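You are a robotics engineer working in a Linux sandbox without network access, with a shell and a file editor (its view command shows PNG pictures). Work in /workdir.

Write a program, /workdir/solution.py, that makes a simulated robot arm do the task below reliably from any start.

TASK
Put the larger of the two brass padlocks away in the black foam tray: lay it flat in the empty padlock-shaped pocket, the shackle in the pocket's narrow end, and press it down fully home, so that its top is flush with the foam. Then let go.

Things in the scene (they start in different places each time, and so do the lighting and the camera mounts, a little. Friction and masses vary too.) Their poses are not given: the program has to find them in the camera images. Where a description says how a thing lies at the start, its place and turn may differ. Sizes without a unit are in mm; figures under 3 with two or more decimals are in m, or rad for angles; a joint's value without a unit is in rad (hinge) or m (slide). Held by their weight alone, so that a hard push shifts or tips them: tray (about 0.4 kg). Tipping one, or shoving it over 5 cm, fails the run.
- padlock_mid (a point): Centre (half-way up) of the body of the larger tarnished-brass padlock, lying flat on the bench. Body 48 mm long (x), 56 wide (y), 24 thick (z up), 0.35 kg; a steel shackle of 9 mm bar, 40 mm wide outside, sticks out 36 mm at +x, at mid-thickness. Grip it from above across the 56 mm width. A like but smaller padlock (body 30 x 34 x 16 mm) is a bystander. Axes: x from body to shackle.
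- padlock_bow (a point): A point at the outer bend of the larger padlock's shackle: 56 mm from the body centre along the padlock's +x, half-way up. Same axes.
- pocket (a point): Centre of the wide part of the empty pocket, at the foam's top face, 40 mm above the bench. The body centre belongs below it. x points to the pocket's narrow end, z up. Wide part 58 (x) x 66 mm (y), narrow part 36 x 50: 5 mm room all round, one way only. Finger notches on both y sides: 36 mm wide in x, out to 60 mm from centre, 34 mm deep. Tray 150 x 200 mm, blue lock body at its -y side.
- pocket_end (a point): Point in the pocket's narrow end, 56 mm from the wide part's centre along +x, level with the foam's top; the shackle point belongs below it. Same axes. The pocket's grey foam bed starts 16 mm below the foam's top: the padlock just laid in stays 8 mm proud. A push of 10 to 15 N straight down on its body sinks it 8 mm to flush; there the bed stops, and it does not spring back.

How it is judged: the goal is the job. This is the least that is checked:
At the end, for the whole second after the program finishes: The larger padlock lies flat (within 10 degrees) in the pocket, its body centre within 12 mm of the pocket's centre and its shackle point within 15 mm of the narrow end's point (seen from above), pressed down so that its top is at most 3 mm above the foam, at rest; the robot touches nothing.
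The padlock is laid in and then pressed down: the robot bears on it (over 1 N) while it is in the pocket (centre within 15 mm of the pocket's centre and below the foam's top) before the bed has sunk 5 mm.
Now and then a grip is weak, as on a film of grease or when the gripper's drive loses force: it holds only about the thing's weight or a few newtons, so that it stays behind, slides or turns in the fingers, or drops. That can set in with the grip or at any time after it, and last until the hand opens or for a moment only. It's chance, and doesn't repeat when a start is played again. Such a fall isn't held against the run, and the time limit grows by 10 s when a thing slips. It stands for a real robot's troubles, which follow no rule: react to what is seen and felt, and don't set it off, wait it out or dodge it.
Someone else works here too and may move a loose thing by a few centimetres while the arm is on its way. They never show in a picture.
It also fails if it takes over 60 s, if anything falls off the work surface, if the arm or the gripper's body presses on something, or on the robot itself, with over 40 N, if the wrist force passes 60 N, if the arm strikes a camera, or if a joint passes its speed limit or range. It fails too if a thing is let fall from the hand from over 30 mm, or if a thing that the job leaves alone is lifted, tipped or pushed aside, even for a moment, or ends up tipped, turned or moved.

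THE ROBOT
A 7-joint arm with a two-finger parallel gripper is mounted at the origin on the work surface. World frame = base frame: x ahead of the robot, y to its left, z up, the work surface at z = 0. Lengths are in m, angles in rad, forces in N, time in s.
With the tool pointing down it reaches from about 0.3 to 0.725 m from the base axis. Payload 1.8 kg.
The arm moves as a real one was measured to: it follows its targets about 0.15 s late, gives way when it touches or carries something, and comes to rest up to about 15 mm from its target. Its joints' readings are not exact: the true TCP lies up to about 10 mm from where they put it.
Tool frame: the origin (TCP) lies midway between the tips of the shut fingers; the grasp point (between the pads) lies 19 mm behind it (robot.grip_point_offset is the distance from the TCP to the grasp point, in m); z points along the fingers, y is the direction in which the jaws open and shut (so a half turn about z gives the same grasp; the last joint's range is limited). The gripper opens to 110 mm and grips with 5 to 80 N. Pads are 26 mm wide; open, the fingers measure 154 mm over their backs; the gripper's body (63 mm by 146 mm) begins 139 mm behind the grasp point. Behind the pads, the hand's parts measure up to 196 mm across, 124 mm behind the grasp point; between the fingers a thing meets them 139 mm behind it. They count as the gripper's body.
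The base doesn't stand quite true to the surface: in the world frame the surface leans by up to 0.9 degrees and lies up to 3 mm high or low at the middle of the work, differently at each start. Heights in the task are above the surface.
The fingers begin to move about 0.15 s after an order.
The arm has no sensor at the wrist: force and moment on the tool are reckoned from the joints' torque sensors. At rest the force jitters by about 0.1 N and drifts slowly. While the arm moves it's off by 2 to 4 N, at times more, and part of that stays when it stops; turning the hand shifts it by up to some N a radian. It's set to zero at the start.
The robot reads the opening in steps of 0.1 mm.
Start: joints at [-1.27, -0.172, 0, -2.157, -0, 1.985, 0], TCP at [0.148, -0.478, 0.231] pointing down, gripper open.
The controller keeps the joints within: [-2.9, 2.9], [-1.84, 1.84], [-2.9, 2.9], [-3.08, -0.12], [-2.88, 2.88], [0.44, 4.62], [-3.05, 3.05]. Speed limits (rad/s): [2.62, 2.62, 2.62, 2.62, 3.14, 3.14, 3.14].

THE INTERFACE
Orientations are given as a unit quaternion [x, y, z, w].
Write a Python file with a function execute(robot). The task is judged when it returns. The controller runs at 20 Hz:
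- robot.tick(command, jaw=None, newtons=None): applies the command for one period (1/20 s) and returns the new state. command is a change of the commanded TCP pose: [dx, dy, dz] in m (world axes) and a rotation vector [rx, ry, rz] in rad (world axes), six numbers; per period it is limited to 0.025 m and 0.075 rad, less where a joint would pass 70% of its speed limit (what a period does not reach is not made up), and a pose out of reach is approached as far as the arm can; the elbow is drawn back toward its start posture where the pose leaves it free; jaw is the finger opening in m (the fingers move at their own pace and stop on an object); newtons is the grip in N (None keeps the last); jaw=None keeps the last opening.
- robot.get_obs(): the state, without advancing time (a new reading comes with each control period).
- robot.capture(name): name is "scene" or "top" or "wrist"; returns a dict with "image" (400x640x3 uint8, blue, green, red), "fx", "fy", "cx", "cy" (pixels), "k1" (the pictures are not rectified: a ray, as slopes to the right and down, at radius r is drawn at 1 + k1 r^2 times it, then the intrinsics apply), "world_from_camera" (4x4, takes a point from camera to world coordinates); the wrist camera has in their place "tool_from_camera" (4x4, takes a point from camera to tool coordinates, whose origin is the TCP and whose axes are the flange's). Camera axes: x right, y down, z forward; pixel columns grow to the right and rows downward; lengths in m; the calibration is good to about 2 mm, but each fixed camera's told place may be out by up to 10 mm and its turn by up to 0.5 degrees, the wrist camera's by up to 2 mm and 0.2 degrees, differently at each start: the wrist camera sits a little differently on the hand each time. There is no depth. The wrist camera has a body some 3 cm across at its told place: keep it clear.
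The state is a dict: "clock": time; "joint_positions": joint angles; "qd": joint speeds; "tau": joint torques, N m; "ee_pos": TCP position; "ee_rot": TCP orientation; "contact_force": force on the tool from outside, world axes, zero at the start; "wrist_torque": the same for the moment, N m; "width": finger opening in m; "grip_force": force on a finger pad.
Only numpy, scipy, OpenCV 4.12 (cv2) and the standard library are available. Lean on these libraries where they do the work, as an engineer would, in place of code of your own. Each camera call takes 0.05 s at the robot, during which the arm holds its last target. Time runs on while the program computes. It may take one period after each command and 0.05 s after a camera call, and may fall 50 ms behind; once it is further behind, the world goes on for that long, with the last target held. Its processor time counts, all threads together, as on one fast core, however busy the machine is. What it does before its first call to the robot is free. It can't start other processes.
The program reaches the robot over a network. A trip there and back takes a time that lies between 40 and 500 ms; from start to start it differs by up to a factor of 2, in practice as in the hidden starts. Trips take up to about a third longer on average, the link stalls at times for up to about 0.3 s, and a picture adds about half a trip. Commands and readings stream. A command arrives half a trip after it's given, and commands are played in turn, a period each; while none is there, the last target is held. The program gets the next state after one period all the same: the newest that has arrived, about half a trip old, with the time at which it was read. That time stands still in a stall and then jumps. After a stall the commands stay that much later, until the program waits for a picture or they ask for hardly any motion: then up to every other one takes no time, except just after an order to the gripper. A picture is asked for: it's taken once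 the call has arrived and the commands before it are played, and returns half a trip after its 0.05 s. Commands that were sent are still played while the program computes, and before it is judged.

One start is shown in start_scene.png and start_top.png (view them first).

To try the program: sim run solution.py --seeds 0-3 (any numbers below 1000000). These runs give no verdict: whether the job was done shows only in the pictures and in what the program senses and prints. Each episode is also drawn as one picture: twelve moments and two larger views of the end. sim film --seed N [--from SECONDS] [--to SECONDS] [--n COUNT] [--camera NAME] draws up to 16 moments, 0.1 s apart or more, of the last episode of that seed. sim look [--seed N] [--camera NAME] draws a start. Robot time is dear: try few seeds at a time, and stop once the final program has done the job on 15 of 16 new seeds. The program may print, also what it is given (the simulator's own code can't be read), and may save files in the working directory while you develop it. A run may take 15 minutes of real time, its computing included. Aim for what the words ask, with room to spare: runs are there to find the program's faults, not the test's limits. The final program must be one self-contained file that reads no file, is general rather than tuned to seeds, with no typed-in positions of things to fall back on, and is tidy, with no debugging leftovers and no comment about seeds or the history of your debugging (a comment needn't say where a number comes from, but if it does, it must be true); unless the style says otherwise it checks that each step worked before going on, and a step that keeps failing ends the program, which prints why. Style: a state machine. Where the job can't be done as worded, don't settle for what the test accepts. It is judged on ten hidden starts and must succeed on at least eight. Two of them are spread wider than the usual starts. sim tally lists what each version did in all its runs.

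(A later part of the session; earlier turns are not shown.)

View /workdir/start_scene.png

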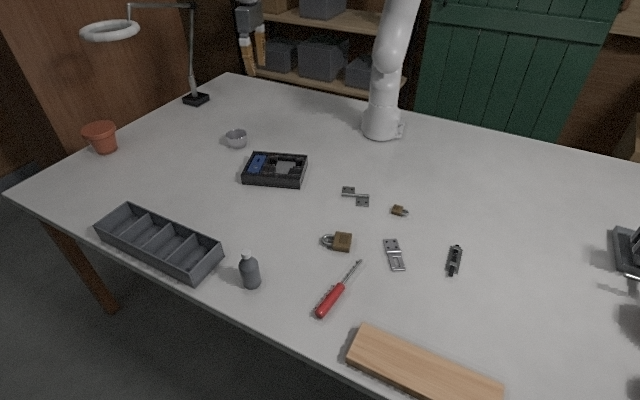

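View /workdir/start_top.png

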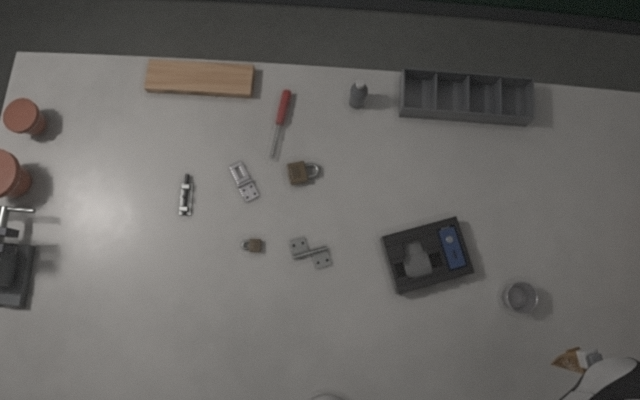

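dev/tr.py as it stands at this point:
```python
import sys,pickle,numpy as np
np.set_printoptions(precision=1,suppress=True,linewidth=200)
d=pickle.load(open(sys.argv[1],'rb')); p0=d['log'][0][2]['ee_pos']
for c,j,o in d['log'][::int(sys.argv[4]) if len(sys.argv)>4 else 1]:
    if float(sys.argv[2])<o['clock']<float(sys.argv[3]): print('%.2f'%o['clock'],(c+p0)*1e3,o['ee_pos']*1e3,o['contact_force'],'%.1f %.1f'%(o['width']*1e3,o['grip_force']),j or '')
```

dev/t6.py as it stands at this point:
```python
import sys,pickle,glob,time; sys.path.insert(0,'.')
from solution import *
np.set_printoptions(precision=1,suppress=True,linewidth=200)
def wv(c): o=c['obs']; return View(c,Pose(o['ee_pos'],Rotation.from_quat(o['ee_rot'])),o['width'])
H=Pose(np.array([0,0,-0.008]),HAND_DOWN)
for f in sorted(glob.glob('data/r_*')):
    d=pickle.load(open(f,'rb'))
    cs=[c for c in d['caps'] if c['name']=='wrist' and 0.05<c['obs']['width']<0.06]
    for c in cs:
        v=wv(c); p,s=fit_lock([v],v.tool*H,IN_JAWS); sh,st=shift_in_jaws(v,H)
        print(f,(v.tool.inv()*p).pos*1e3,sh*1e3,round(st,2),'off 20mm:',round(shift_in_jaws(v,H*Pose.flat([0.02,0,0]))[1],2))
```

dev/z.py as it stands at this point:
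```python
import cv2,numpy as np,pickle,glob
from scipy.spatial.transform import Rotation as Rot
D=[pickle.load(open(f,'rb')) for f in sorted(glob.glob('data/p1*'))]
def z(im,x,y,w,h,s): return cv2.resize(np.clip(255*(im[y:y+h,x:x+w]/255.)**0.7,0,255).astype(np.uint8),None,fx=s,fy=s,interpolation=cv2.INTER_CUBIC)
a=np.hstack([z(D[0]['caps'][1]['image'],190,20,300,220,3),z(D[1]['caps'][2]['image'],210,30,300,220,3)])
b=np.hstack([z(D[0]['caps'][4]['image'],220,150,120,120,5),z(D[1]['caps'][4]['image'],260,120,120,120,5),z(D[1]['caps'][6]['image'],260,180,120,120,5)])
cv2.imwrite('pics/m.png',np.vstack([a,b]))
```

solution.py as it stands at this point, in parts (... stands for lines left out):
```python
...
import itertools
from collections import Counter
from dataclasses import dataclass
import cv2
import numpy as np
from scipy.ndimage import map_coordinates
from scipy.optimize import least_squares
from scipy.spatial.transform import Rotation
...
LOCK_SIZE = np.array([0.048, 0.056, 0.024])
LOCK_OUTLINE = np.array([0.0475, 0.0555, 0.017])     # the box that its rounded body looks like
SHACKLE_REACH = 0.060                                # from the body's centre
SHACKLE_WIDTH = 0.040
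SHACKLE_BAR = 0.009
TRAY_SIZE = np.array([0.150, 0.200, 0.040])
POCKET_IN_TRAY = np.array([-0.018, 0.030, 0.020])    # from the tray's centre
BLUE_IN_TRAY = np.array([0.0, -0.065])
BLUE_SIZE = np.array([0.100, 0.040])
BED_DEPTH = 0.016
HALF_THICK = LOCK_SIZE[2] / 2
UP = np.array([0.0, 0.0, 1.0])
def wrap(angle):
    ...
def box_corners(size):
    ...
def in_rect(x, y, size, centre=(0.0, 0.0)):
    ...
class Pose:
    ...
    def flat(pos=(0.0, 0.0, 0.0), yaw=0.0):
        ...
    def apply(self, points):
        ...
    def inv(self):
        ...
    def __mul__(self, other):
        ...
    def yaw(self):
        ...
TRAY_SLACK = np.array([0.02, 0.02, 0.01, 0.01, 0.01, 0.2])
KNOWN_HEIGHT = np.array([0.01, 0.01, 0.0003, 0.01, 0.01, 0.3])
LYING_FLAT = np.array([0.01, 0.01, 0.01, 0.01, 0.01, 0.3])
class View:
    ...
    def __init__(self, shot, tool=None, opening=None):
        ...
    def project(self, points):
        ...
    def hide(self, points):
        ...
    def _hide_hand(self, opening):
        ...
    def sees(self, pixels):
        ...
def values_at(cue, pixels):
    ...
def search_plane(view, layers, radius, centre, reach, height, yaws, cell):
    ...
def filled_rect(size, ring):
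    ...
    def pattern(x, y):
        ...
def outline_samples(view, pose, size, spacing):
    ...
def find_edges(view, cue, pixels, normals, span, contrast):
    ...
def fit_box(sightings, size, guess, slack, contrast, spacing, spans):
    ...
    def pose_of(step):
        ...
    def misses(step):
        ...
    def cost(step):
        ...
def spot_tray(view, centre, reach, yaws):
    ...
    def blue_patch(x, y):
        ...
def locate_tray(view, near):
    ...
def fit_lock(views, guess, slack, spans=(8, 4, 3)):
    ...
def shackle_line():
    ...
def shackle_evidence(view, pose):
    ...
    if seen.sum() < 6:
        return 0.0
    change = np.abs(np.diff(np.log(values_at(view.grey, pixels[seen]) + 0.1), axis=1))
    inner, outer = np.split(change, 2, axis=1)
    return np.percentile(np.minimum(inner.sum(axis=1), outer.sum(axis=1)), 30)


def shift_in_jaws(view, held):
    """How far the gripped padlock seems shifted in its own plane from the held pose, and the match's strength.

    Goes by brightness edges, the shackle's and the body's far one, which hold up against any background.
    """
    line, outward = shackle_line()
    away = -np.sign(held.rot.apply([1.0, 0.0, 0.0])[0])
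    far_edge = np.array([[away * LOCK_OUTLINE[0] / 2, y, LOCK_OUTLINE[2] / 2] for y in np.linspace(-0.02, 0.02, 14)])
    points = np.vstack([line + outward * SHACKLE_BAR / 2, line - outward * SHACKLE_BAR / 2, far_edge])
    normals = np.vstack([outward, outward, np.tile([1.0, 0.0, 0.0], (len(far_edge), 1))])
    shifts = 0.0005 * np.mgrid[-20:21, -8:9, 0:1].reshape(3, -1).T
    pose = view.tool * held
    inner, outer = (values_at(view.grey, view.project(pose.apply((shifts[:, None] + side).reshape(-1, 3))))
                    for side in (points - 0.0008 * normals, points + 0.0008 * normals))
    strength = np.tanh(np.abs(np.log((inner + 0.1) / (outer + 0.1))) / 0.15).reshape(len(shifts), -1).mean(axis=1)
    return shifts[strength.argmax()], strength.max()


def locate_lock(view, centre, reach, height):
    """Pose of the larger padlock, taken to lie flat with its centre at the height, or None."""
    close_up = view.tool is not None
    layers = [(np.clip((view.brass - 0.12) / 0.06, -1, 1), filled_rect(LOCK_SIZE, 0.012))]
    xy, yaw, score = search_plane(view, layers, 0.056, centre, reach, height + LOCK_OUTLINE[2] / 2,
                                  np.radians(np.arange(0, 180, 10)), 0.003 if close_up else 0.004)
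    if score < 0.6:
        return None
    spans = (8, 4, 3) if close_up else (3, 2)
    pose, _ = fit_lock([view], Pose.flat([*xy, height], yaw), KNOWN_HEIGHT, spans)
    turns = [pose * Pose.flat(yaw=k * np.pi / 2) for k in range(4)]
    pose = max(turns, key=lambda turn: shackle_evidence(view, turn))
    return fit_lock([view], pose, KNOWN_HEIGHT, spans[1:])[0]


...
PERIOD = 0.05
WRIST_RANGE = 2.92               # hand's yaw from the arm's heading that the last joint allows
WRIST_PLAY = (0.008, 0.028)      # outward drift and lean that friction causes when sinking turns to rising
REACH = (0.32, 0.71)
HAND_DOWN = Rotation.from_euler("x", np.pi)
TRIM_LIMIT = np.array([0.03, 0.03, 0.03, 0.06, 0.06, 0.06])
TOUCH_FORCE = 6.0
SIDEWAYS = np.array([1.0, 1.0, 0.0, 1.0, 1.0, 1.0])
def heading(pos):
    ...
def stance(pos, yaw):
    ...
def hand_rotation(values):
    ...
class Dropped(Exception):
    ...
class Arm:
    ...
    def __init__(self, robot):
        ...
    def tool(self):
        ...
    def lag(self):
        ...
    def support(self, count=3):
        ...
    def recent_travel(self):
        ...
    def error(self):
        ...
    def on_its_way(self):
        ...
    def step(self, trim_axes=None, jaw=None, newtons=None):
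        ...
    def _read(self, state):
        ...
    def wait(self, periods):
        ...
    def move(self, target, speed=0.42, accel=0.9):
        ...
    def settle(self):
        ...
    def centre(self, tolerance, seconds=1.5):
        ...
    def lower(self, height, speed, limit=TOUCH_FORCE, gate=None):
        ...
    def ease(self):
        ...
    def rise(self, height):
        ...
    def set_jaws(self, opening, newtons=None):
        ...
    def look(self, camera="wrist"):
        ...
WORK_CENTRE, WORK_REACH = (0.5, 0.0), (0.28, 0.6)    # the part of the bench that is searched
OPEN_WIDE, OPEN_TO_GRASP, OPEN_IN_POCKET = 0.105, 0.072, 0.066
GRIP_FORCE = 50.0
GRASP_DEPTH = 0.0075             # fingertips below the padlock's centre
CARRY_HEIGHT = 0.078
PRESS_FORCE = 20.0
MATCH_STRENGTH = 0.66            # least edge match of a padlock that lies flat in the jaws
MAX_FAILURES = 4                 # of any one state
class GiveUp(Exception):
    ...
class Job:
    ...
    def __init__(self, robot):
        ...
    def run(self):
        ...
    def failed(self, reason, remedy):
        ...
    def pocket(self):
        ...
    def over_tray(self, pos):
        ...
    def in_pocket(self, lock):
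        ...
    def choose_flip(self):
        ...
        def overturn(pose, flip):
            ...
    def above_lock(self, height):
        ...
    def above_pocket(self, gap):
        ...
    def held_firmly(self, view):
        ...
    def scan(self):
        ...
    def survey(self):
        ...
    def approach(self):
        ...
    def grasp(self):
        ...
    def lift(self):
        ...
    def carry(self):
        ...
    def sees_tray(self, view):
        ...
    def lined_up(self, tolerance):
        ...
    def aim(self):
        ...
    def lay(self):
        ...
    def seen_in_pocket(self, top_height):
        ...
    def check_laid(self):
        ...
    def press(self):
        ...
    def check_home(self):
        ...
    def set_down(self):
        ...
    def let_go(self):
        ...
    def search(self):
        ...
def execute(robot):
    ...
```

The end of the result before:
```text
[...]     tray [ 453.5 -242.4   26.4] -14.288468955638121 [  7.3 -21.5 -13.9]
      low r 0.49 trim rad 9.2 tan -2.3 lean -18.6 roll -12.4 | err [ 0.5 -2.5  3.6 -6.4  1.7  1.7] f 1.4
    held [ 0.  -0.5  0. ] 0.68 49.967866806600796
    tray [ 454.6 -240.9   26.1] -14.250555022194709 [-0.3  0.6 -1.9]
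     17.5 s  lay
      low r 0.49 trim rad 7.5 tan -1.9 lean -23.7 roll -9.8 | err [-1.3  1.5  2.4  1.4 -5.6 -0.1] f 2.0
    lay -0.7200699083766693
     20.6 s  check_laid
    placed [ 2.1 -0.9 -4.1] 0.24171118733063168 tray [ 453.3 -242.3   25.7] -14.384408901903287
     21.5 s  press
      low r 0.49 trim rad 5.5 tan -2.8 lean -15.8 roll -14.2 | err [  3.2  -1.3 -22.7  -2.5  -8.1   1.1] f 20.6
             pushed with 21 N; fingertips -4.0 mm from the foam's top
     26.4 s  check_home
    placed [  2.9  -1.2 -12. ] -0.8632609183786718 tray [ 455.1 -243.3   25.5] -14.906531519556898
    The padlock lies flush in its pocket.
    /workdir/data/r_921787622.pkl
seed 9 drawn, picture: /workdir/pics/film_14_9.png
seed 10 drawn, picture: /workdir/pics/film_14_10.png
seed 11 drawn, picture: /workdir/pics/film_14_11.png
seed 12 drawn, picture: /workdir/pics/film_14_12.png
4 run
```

```bash
cd /workdir; cat > dev/t8.py <<'E'
import sys,pickle,glob,time; sys.path.insert(0,'.')
from solution import *
np.set_printoptions(precision=1,suppress=True,linewidth=200)
a=[]
for f in sys.argv[1:]:
    d=pickle.load(open(f,'rb'))
    cs=[c for c in d['caps'] if c['name']=='wrist' and 0.05<c['obs']['width']<0.06]
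    for c in cs[:8]:
        u=[255,140]; o=cv2.resize(c['image'][u[1]:u[1]+150,u[0]:u[0]+120],None,fx=2,fy=2,interpolation=cv2.INTER_CUBIC); cv2.putText(o,'%.1f'%c['obs']['clock'],(5,20),0,0.7,(0,0,255),2); a.append(o)
    while len(a)%8:a.append(a[0]*0)
cv2.imwrite('pics/m.png',np.vstack([np.hstack(a[i:i+8]) for i in range(0,len(a),8)]))
E
python3 dev/t8.py data/r_921791683.pkl data/r_921790144.pkl data/r_921787622.pkl data/r_921788181.pkl; python3 dev/tr.py data/r_921790144.pkl 4.5 10.4 1
```

View /workdir/pics/m.png

```text
4.55 [593.9  98.9 115.2] [583.3  61.8 120.7] [ 1.  -0.1 -0.4] 110.5 0.0 
4.59 [593.6 104.5 114.5] [583.4  69.  119.7] [0.1 0.7 1.5] 110.5 0.0 
4.65 [593.3 109.4 113.8] [583.3  78.4 118.4] [ 1.8  1.  -0.4] 110.5 0.0 
4.69 [593.  113.6 113.3] [583.2  84.7 117.5] [1.6 1.  0.9] 110.5 0.0 
4.75 [592.8 117.  112.8] [582.9  93.  116.4] [0.5 2.7 0.1] 110.5 0.0 
4.79 [592.5 119.8 112.5] [582.7  98.5 115.7] [0.4 2.3 1.7] 110.5 0.0 
4.84 [592.4 121.8 112.2] [582.4 104.5 114.9] [1.1 0.9 1.7] 110.5 0.0 
4.89 [592.3 123.  112. ] [582.  109.9 114.2] [0.4 1.4 0.6] 110.5 0.0 
4.95 [592.2 123.4 112. ] [581.6 115.4 113.5] [ 0.9  1.  -0.2] 110.5 0.0 
5.00 [592.2 123.4 112. ] [581.3 119.2 113. ] [-0.4  0.7  0.9] 110.5 0.0 
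5.05 [592.2 123.4 112. ] [581.2 122.  112.6] [0.7 1.1 1.1] 110.5 0.0 
5.09 [592.2 123.4 112. ] [581.2 123.6 112.2] [-1.7  0.8  1. ] 110.5 0.0 
5.15 [592.2 123.4 112. ] [581.2 124.8 111.9] [0.1 1.7 1. ] 110.5 0.0 
5.20 [592.2 123.4 112. ] [581.4 125.  111.7] [0.1 0.9 1.2] 110.5 0.0 
5.24 [592.2 123.4 112. ] [581.6 124.7 111.6] [0.8 1.5 0.9] 110.5 0.0 
5.29 [592.2 123.4 112. ] [582.  123.9 111.5] [0.1 2.  0.5] 110.5 0.0 
5.35 [592.2 123.4 112. ] [582.4 122.9 111.3] [-1.6  1.9  0.9] 110.5 0.0 
5.39 [592.2 123.4 112. ] [582.7 122.1 111.3] [-0.7  2.6  1.6] 110.5 0.0 
5.44 [592.2 123.4 112. ] [583.  121.5 111.1] [-1.1  2.5  1.6] 110.5 0.0 
5.49 [592.2 123.4 112. ] [583.2 121.1 111. ] [-0.8  1.8  0.8] 110.5 0.0 
5.54 [592.2 123.4 112. ] [583.4 120.8 110.8] [-0.5  2.5  1.1] 110.5 0.0 
5.60 [592.2 123.4 112. ] [583.6 120.6 110.7] [-0.4  2.   1.1] 110.5 0.0 
5.91 [592.2 123.4 112. ] [584.6 119.1 110.1] [0.5 1.5 1.5] 110.5 0.0 0.072
5.95 [591.9 123.9 111.3] [584.6 119.  110.1] [0.6 1.4 1.6] 110.5 0.0 
6.01 [590.9 125.5 109.2] [584.7 119.  110.1] [0.5 1.9 1.9] 110.5 0.0 
6.05 [589.4 127.9 105.9] [584.7 119.  110.1] [0.3 2.  1.7] 110.5 0.0 
6.11 [587.5 131.  101.8] [584.7 119.  110.1] [-0.1  2.   1.7] 110.5 0.0 
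6.15 [585.2 134.6  96.9] [584.7 119.  110. ] [-0.2  2.2  2.1] 108.9 0.0 
6.20 [582.6 138.6  91.5] [584.7 119.2 109.9] [-0.3  2.2  1.8] 96.3 0.0 
6.26 [579.8 142.7  85.8] [584.3 120.  109.5] [-0.1  1.7  1.9] 79.7 0.0 
6.30 [577.  146.9  80. ] [583.9 121.5 108.7] [-0.3  0.6  2.3] 75.2 0.0 
6.35 [574.2 151.   74.3] [582.9 124.4 106.6] [1.3 0.2 2.4] 73.1 0.0 
6.40 [571.5 154.8  68.9] [581.1 128.2 102.8] [1.6 0.9 3.7] 72.4 0.0 
6.45 [569.1 158.2  64. ] [578.7 132.7  97.7] [-0.1  0.8  2.5] 72.2 0.0 
6.51 [567.  161.1  59.9] [575.1 138.3  90.2] [0.6 2.2 2.1] 72.0 0.0 
6.55 [565.3 163.4  56.7] [572.3 142.4  84.5] [-0.7  2.5  1.7] 72.0 0.0 
6.60 [564.3 164.8  54.6] [569.1 147.3  77.6] [0.1 2.4 2. ] 72.0 0.0 
6.65 [563.9 165.3  53.9] [565.9 151.9  71. ] [-0.   2.6  1.1] 72.0 0.0 
6.71 [563.9 165.3  53.9] [562.6 156.6  64.2] [ 1.2  1.2 -1.1] 72.0 0.0 
6.75 [563.9 165.3  53.9] [560.7 159.5  60.1] [-0.9  2.2  2. ] 72.0 0.0 
6.81 [563.9 165.3  53.9] [558.6 162.5  55.8] [ 1.   3.1 -0.8] 72.0 0.0 
6.85 [563.9 165.3  53.9] [557.7 163.8  53.6] [-0.9  2.8  0.4] 72.0 0.0 
6.90 [563.9 165.3  53.9] [557.2 164.5  52.2] [0.8 2.7 0.6] 72.0 0.0 
6.96 [563.9 165.3  53.9] [557.5 164.3  51.7] [0.8 3.4 1. ] 72.0 0.0 
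7.00 [563.9 165.3  53.9] [558.1 163.8  51.7] [-0.6  3.1  2.2] 72.0 0.0 
7.06 [563.9 165.3  53.9] [558.9 162.9  51.6] [-0.3  3.   1.9] 72.0 0.0 
7.10 [563.9 165.3  53.9] [559.2 162.3  51.5] [-0.7  2.6  1.3] 72.0 0.0 
7.16 [563.9 165.3  53.9] [559.5 161.8  51.4] [-1.3  2.5  1.8] 72.0 0.0 
7.20 [563.9 165.3  53.9] [559.5 161.7  51.3] [-1.7  2.9  1.7] 72.0 0.0 
7.50 [564.  165.3  53. ] [559.4 162.6  50.7] [-0.1  1.6  1.9] 72.0 0.0 
7.55 [564.1 165.3  50.9] [559.4 162.6  50.6] [-0.3  1.5  2.2] 72.0 0.0 
7.60 [564.4 165.3  48.1] [559.4 162.5  50.6] [-0.1  1.1  1.7] 72.0 0.0 
7.65 [564.7 165.3  45. ] [559.4 162.5  50.6] [0.1 1.4 2.2] 72.0 0.0 
7.71 [565.  165.3  42.1] [559.5 162.4  50.6] [-0.1  1.6  1.8] 72.0 0.0 
7.75 [565.1 165.3  40. ] [559.5 162.2  50.5] [-0.1  1.3  1.5] 72.0 0.0 
7.80 [565.2 165.3  39.2] [559.6 162.   50.4] [0.5 0.8 0.9] 72.0 0.0 
7.85 [566.5 166.3  37.2] [559.5 161.8  50. ] [1.  2.3 0.6] 72.0 0.0 
7.91 [567.5 167.   35.2] [559.4 161.5  48.7] [-0.1  2.   2.6] 72.0 0.0 
7.95 [568.2 167.7  33.2] [559.2 161.4  47. ] [-0.8  3.1  2.2] 72.0 0.0 
8.00 [568.9 168.1  31.2] [559.  161.3  44.5] [-0.8  1.8  1.8] 72.0 0.0 
8.06 [569.5 168.5  29.2] [559.  161.4  41.4] [0.2 3.3 2.5] 72.0 0.0 
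8.10 [570.  168.7  27.2] [559.6 161.8  39.3] [1.1 2.  2.8] 72.0 0.0 
8.16 [570.2 168.7  25.2] [560.8 162.7  36.6] [0.9 1.5 2.3] 72.0 0.0 
8.21 [570.1 168.5  23.2] [561.8 163.5  34.4] [-0.2  1.3  1.1] 72.0 0.0 
8.25 [570.  168.4  21.2] [562.4 164.   32.7] [-1.   0.6  2.1] 72.0 0.0 
8.30 [570.1 168.3  21.2] [563.  164.5  30.8] [-0.2  1.1  1.6] 72.0 0.0 
8.35 [570.2 168.4  21.2] [563.6 164.9  28.9] [-0.   1.9  1.1] 72.0 0.0 
8.40 [570.3 168.4  19.2] [563.9 165.1  27. ] [-0.6  2.2  1.8] 72.0 0.0 
8.46 [570.4 168.5  17.2] [564.1 165.1  24.9] [-0.7  2.7  1.7] 72.0 0.0 
8.50 [570.6 168.6  15.2] [564.1 165.   23.4] [0.7 2.2 0.7] 72.0 0.0 
8.56 [570.8 168.7  13.2] [564.3 164.9  21.6] [-1.5  2.3  0.9] 72.0 0.0 
8.60 [570.9 168.7  11.2] [564.4 165.   20.7] [-0.3  2.5  1.4] 72.0 0.0 
8.65 [570.9 168.7   9.2] [564.7 165.   19.9] [-0.4  3.   1.1] 72.0 0.0 
8.71 [570.8 168.7   7.2] [564.9 165.1  18.8] [-1.9  2.   1.9] 72.0 0.0 
8.76 [570.7 168.6   5.2] [565.  165.2  17.5] [-0.8  1.9  1.1] 72.0 0.0 
8.81 [570.6 168.6   3.2] [565.  165.3  15.8] [-0.2  2.3  2.6] 72.0 0.0 
8.85 [570.7 168.6   1.2] [564.9 165.3  14.2] [0.4 2.4 2.9] 72.0 0.0 
8.91 [570.8 168.6  -0.8] [564.7 165.3  11.7] [0.3 2.1 1.5] 72.0 0.0 
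8.96 [571.  168.6  -2.8] [564.6 165.3   9.4] [-1.7  1.9  2.2] 72.0 0.0 
9.00 [571.1 168.6  -4.5] [564.5 165.3   7.5] [0.1 2.1 2.2] 72.0 0.0 
9.05 [571.2 168.6  -4.6] [564.5 165.3   5.2] [0.6 1.5 2.8] 72.0 0.0 
9.10 [571.3 168.6  -4.6] [564.5 165.3   3.1] [-0.6  1.7  1.5] 72.0 0.0 
9.15 [571.3 168.6  -4.6] [564.6 165.3   1. ] [0.2 2.1 2.8] 72.0 0.0 
9.21 [571.3 168.6  -4.6] [564.8 165.3  -1.1] [-2.7  0.9 10.7] 72.0 5.1 
9.25 [571.2 168.6  -4.6] [565.  165.4  -1.2] [-4.5  1.  12.3] 71.9 5.3 
9.30 [571.2 168.6  -5.9] [565.1 165.5  -0.9] [-1.6  1.5  7.2] 71.9 2.4 
9.35 [571.2 168.6  -5.1] [565.1 165.5  -0.9] [-1.8  2.2  7.8] 71.9 2.7 
9.40 [571.2 168.6  -3.4] [565.1 165.5  -0.9] [-2.3  2.4  8.2] 71.9 3.3 
9.46 [571.2 168.6  -1.7] [565.1 165.5  -1. ] [-2.7  2.4  8.9] 71.9 3.5 
9.51 [571.2 168.6  -0.9] [565.1 165.5  -1. ] [-3.   2.2  8.8] 71.9 3.6 
9.56 [571.2 168.6  -0.9] [565.1 165.5  -1. ] [-3.   2.2  9. ] 71.9 3.6 
9.60 [571.2 168.6  -0.9] [565.1 165.5  -1. ] [-3.   2.1  9.5] 71.9 3.9 
9.65 [571.2 168.6  -0.9] [565.1 165.5  -0.9] [-2.8  2.2  8.6] 71.9 3.2 
9.71 [571.2 168.6  -0.9] [565.2 165.6  -0.8] [-3.1  2.9  7.4] 71.9 2.5 
9.75 [571.2 168.6  -0.9] [565.2 165.6  -0.8] [-3.2  3.1  7.9] 71.9 2.6 
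9.80 [571.2 168.6  -0.9] [565.2 165.6  -0.8] [-2.8  3.5  7.5] 71.4 2.6 
9.85 [571.2 168.6  -0.9] [566.3 166.5  -0.5] [-0.7  2.8  3.9] 60.4 0.4 
9.90 [571.2 168.6  -0.9] [566.8 166.7  -0.5] [-3.7  2.4  3.9] 53.8 50.5 
9.96 [571.2 168.6  -0.9] [566.7 166.8  -0.5] [-3.9  2.3  6.1] 53.8 50.5 
10.00 [571.2 168.6  -0.9] [566.7 166.8  -0.5] [-4.2  2.4  7.1] 53.8 50.5 
10.06 [571.2 168.6  -0.9] [566.7 166.7  -0.5] [-4.1  2.6  7. ] 53.8 50.5 
10.35 [570.5 168.4  -0.6] [566.7 166.7  -0.5] [-2.6  2.7  7.4] 53.8 50.5
```

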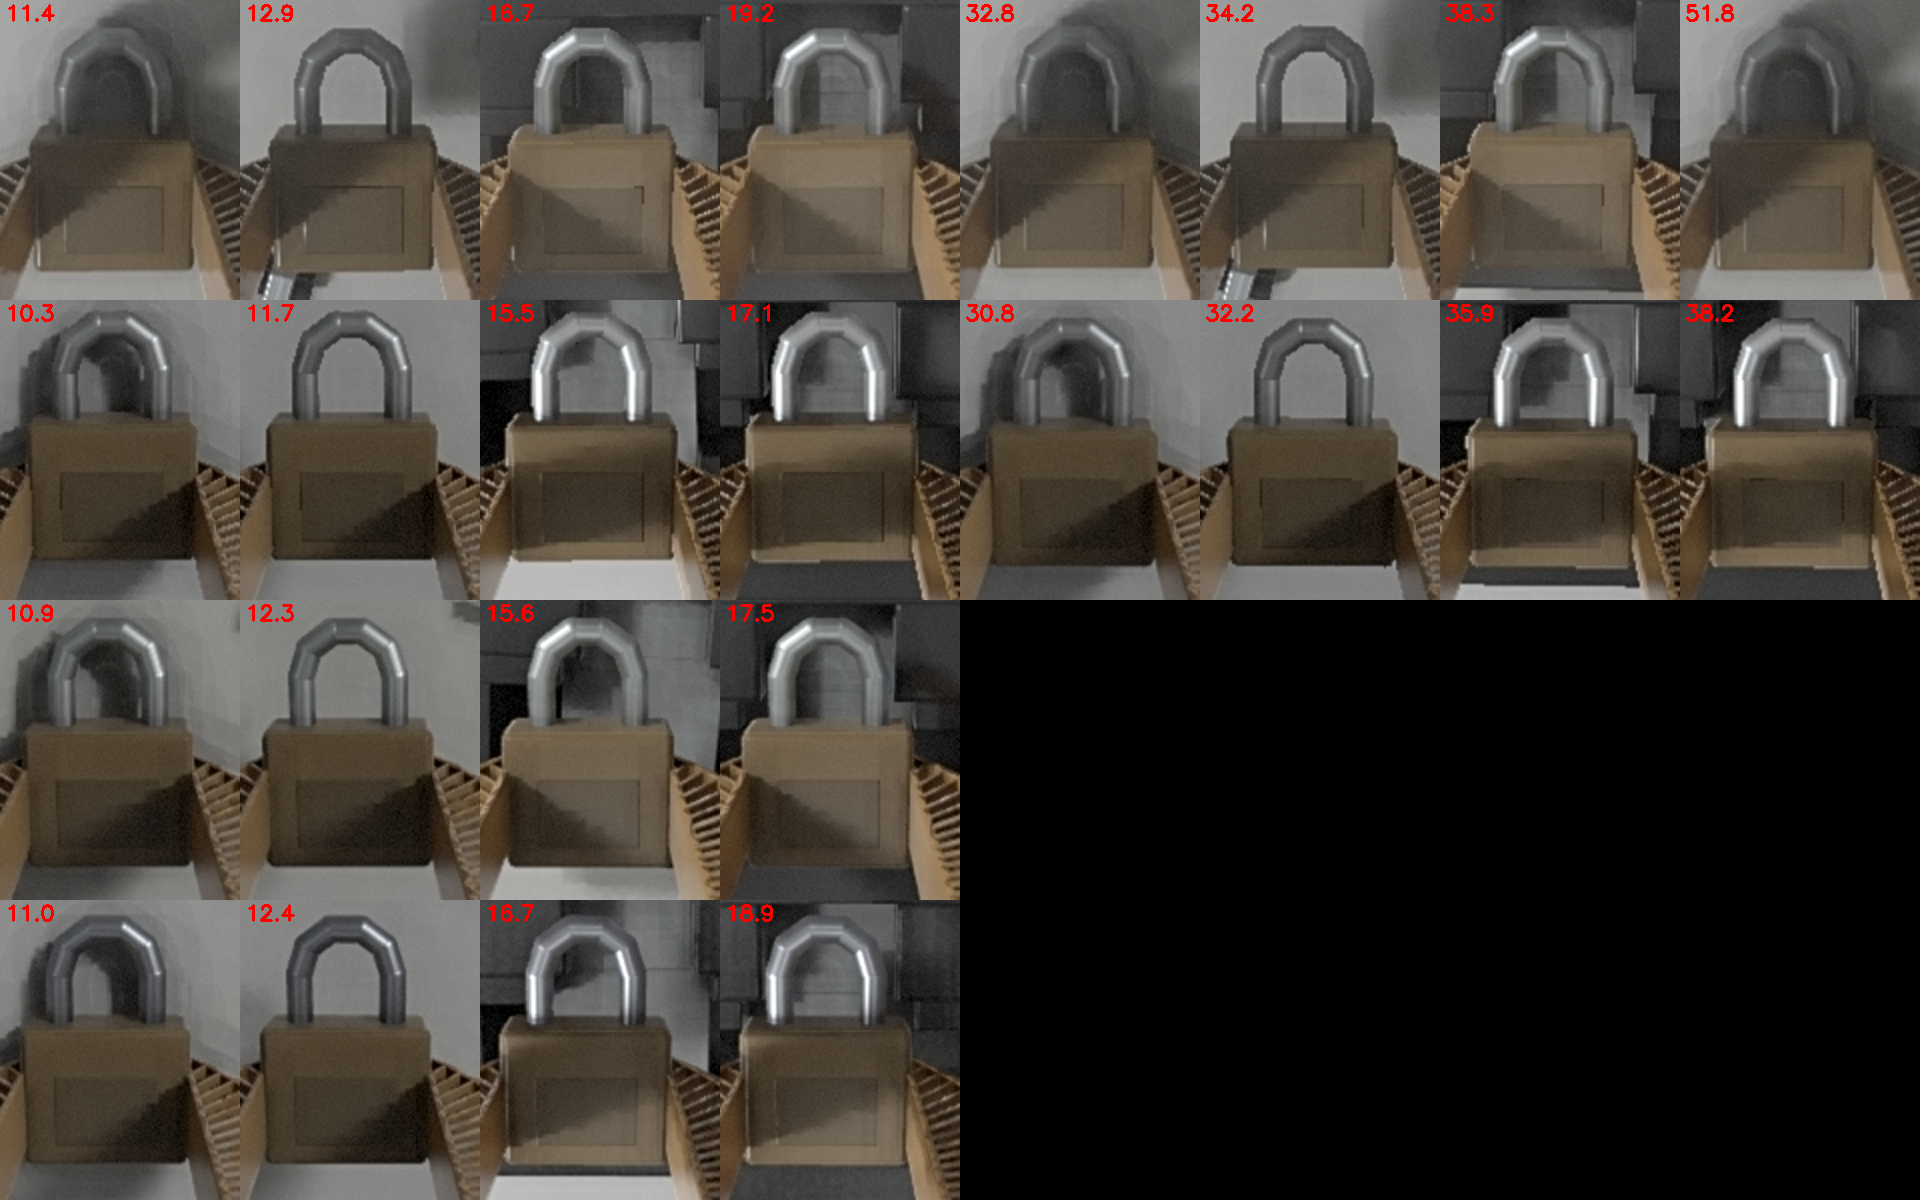

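```bash
cd /workdir; python3 - <<'E'
s=open('solution.py').read()
i=s.index('def shift_in_jaws'); j=s.index('def locate_lock')
s=s[:i]+'''def shift_in_jaws(view, held, reach):
    """The best shift (within the reach in x and y) of the gripped padlock from the held pose, and its match, 0..1.

    Goes by the edges of the shackle and by the body's edge away from the camera, which the fingers don't hide.
    """
    line, outward = shackle_line()
    away = -np.sign(held.rot.apply([1.0, 0.0, 0.0])[0])
    far_edge = np.array([[away * LOCK_OUTLINE[0] / 2, y, LOCK_OUTLINE[2] / 2] for y in np.linspace(-0.02, 0.02, 14)])
    points = np.vstack([line + outward * SHACKLE_BAR / 2, line - outward * SHACKLE_BAR / 2, far_edge])
    normals = np.vstack([outward, outward, np.tile([1.0, 0.0, 0.0], (len(far_edge), 1))])
    nx, ny = np.round(np.array(reach) / 0.0005).astype(int)
    shifts = 0.0005 * np.mgrid[-nx:nx + 1, -ny:ny + 1, 0:1].reshape(3, -1).T
    inner, outer = (view.project((view.tool * held).apply((shifts[:, None] + side).reshape(-1, 3)))
                    for side in (points - 0.0008 * normals, points + 0.0008 * normals))
    brightness = np.log((values_at(view.grey, inner) + 0.1) / (values_at(view.grey, outer) + 0.1))
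    colour = values_at(view.brass, inner) - values_at(view.brass, outer)
    match = np.tanh(np.hypot(brightness / 0.15, colour / 0.05)).reshape(len(shifts), -1).mean(axis=1)
    return shifts[match.argmax()], match.max()


'''+s[j:]
open('solution.py','w').write(s)
E
cat > dev/t6.py <<'E'
import sys,pickle,glob,time; sys.path.insert(0,'.')
from solution import *
np.set_printoptions(precision=2,suppress=True,linewidth=200)
def wv(c): o=c['obs']; return View(c,Pose(o['ee_pos'],Rotation.from_quat(o['ee_rot'])),o['width'])
for f in sorted(glob.glob('data/r_*')):
    if '91412' in f: continue
    d=pickle.load(open(f,'rb')); grp=[];cur=[]
    for c in d['caps']+[dict(name='x')]:
        if c['name']=='wrist' and 0.05<c['obs']['width']<0.06: cur.append(c)
        elif cur: grp.append(cur); cur=[]
    for g in grp:
        if len(g)<2: continue
        H=Pose(np.array([0,0,-0.009]),HAND_DOWN); vs=[wv(c) for c in g]
        s0,m0=shift_in_jaws(vs[0],H,(0.008,0.003)); s1,m1=shift_in_jaws(vs[1],H,(0.008,0.003)); H=H*Pose.flat(s1)
        R=(0.002,0.001)
        print(f[-9:],s0[:2]*1e3,round(m0,2),s1[:2]*1e3,round(m1,2),'true',np.array([shift_in_jaws(v,H,R)[1] for v in vs[2:]]),'off',[np.array([shift_in_jaws(v,H*Pose.flat([dx,0,0]),R)[1] for dx in (0.005,0.008,0.014)]) for v in vs[1:4]])
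E
python3 dev/t6.py
```

```text
23360.pkl [-1.5 -0.5] 0.88 [-1.5  0. ] 0.97 true [0.9  0.87 0.97] off [array([0.64, 0.6 , 0.34], dtype=float32), array([0.55, 0.55, 0.41], dtype=float32), array([0.62, 0.61, 0.49], dtype=float32)]
23403.pkl [-1.  0.] 0.92 [-1.5  0.5] 0.97 true [0.95 0.89 0.97] off [array([0.6 , 0.55, 0.36], dtype=float32), array([0.63, 0.62, 0.46], dtype=float32), array([0.61, 0.61, 0.49], dtype=float32)]
23657.pkl [-1.  0.] 0.97 [-2.  0.] 0.99 true [0.97 0.94 0.91] off [array([0.79, 0.61, 0.36], dtype=float32), array([0.81, 0.6 , 0.5 ], dtype=float32), array([0.84, 0.67, 0.58], dtype=float32)]
60802.pkl [1. 1.] 0.95 [1.5 1. ] 0.99 true [0.91 0.9 ] off [array([0.65, 0.59, 0.31], dtype=float32), array([0.64, 0.64, 0.45], dtype=float32), array([0.64, 0.64, 0.51], dtype=float32)]
63228.pkl [1.5 1. ] 0.95 [1.5 1. ] 0.99 true [0.93] off [array([0.76, 0.62, 0.39], dtype=float32), array([0.73, 0.69, 0.49], dtype=float32)]
63228.pkl [1. 1.] 0.94 [1.5 1. ] 0.98 true [0.92 0.91] off [array([0.73, 0.67, 0.39], dtype=float32), array([0.72, 0.72, 0.51], dtype=float32), array([0.72, 0.72, 0.51], dtype=float32)]
87622.pkl [1.5 3. ] 0.87 [2. 1.] 0.96 true [0.95 0.85] off [array([0.58, 0.54, 0.36], dtype=float32), array([0.63, 0.62, 0.45], dtype=float32), array([0.65, 0.65, 0.52], dtype=float32)]
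88181.pkl [3.  1.5] 0.94 [2.5 2. ] 0.99 true [0.93 0.88] off [array([0.7 , 0.58, 0.39], dtype=float32), array([0.67, 0.67, 0.49], dtype=float32), array([0.69, 0.69, 0.55], dtype=float32)]
90144.pkl [3.5 1.5] 0.82 [ 4.  -0.5] 0.96 true [0.91 0.82] off [array([0.64, 0.57, 0.36], dtype=float32), array([0.67, 0.67, 0.47], dtype=float32), array([0.7 , 0.7 , 0.52], dtype=float32)]
90144.pkl [2. 1.] 0.85 [ 2. -1.] 0.97 true [0.92 0.86] off [array([0.6 , 0.56, 0.36], dtype=float32), array([0.7 , 0.7 , 0.49], dtype=float32), array([0.73, 0.73, 0.55], dtype=float32)]
91683.pkl [-1.  -0.5] 0.76 [-1.5 -0.5] 0.97 true [0.91 0.75] off [array([0.63, 0.44, 0.28], dtype=float32), array([0.71, 0.54, 0.43], dtype=float32), array([0.64, 0.57, 0.38], dtype=float32)]
91683.pkl [ 0. -1.] 0.74 [ 0. -1.] 0.96 true [0.8] off [array([0.6 , 0.44, 0.26], dtype=float32), array([0.59, 0.54, 0.38], dtype=float32)]
91683.pkl [-0.5 -1. ] 0.75 [-1. -1.] 0.96 true [0.8] off [array([0.62, 0.44, 0.28], dtype=float32), array([0.56, 0.55, 0.38], dtype=float32)]
```

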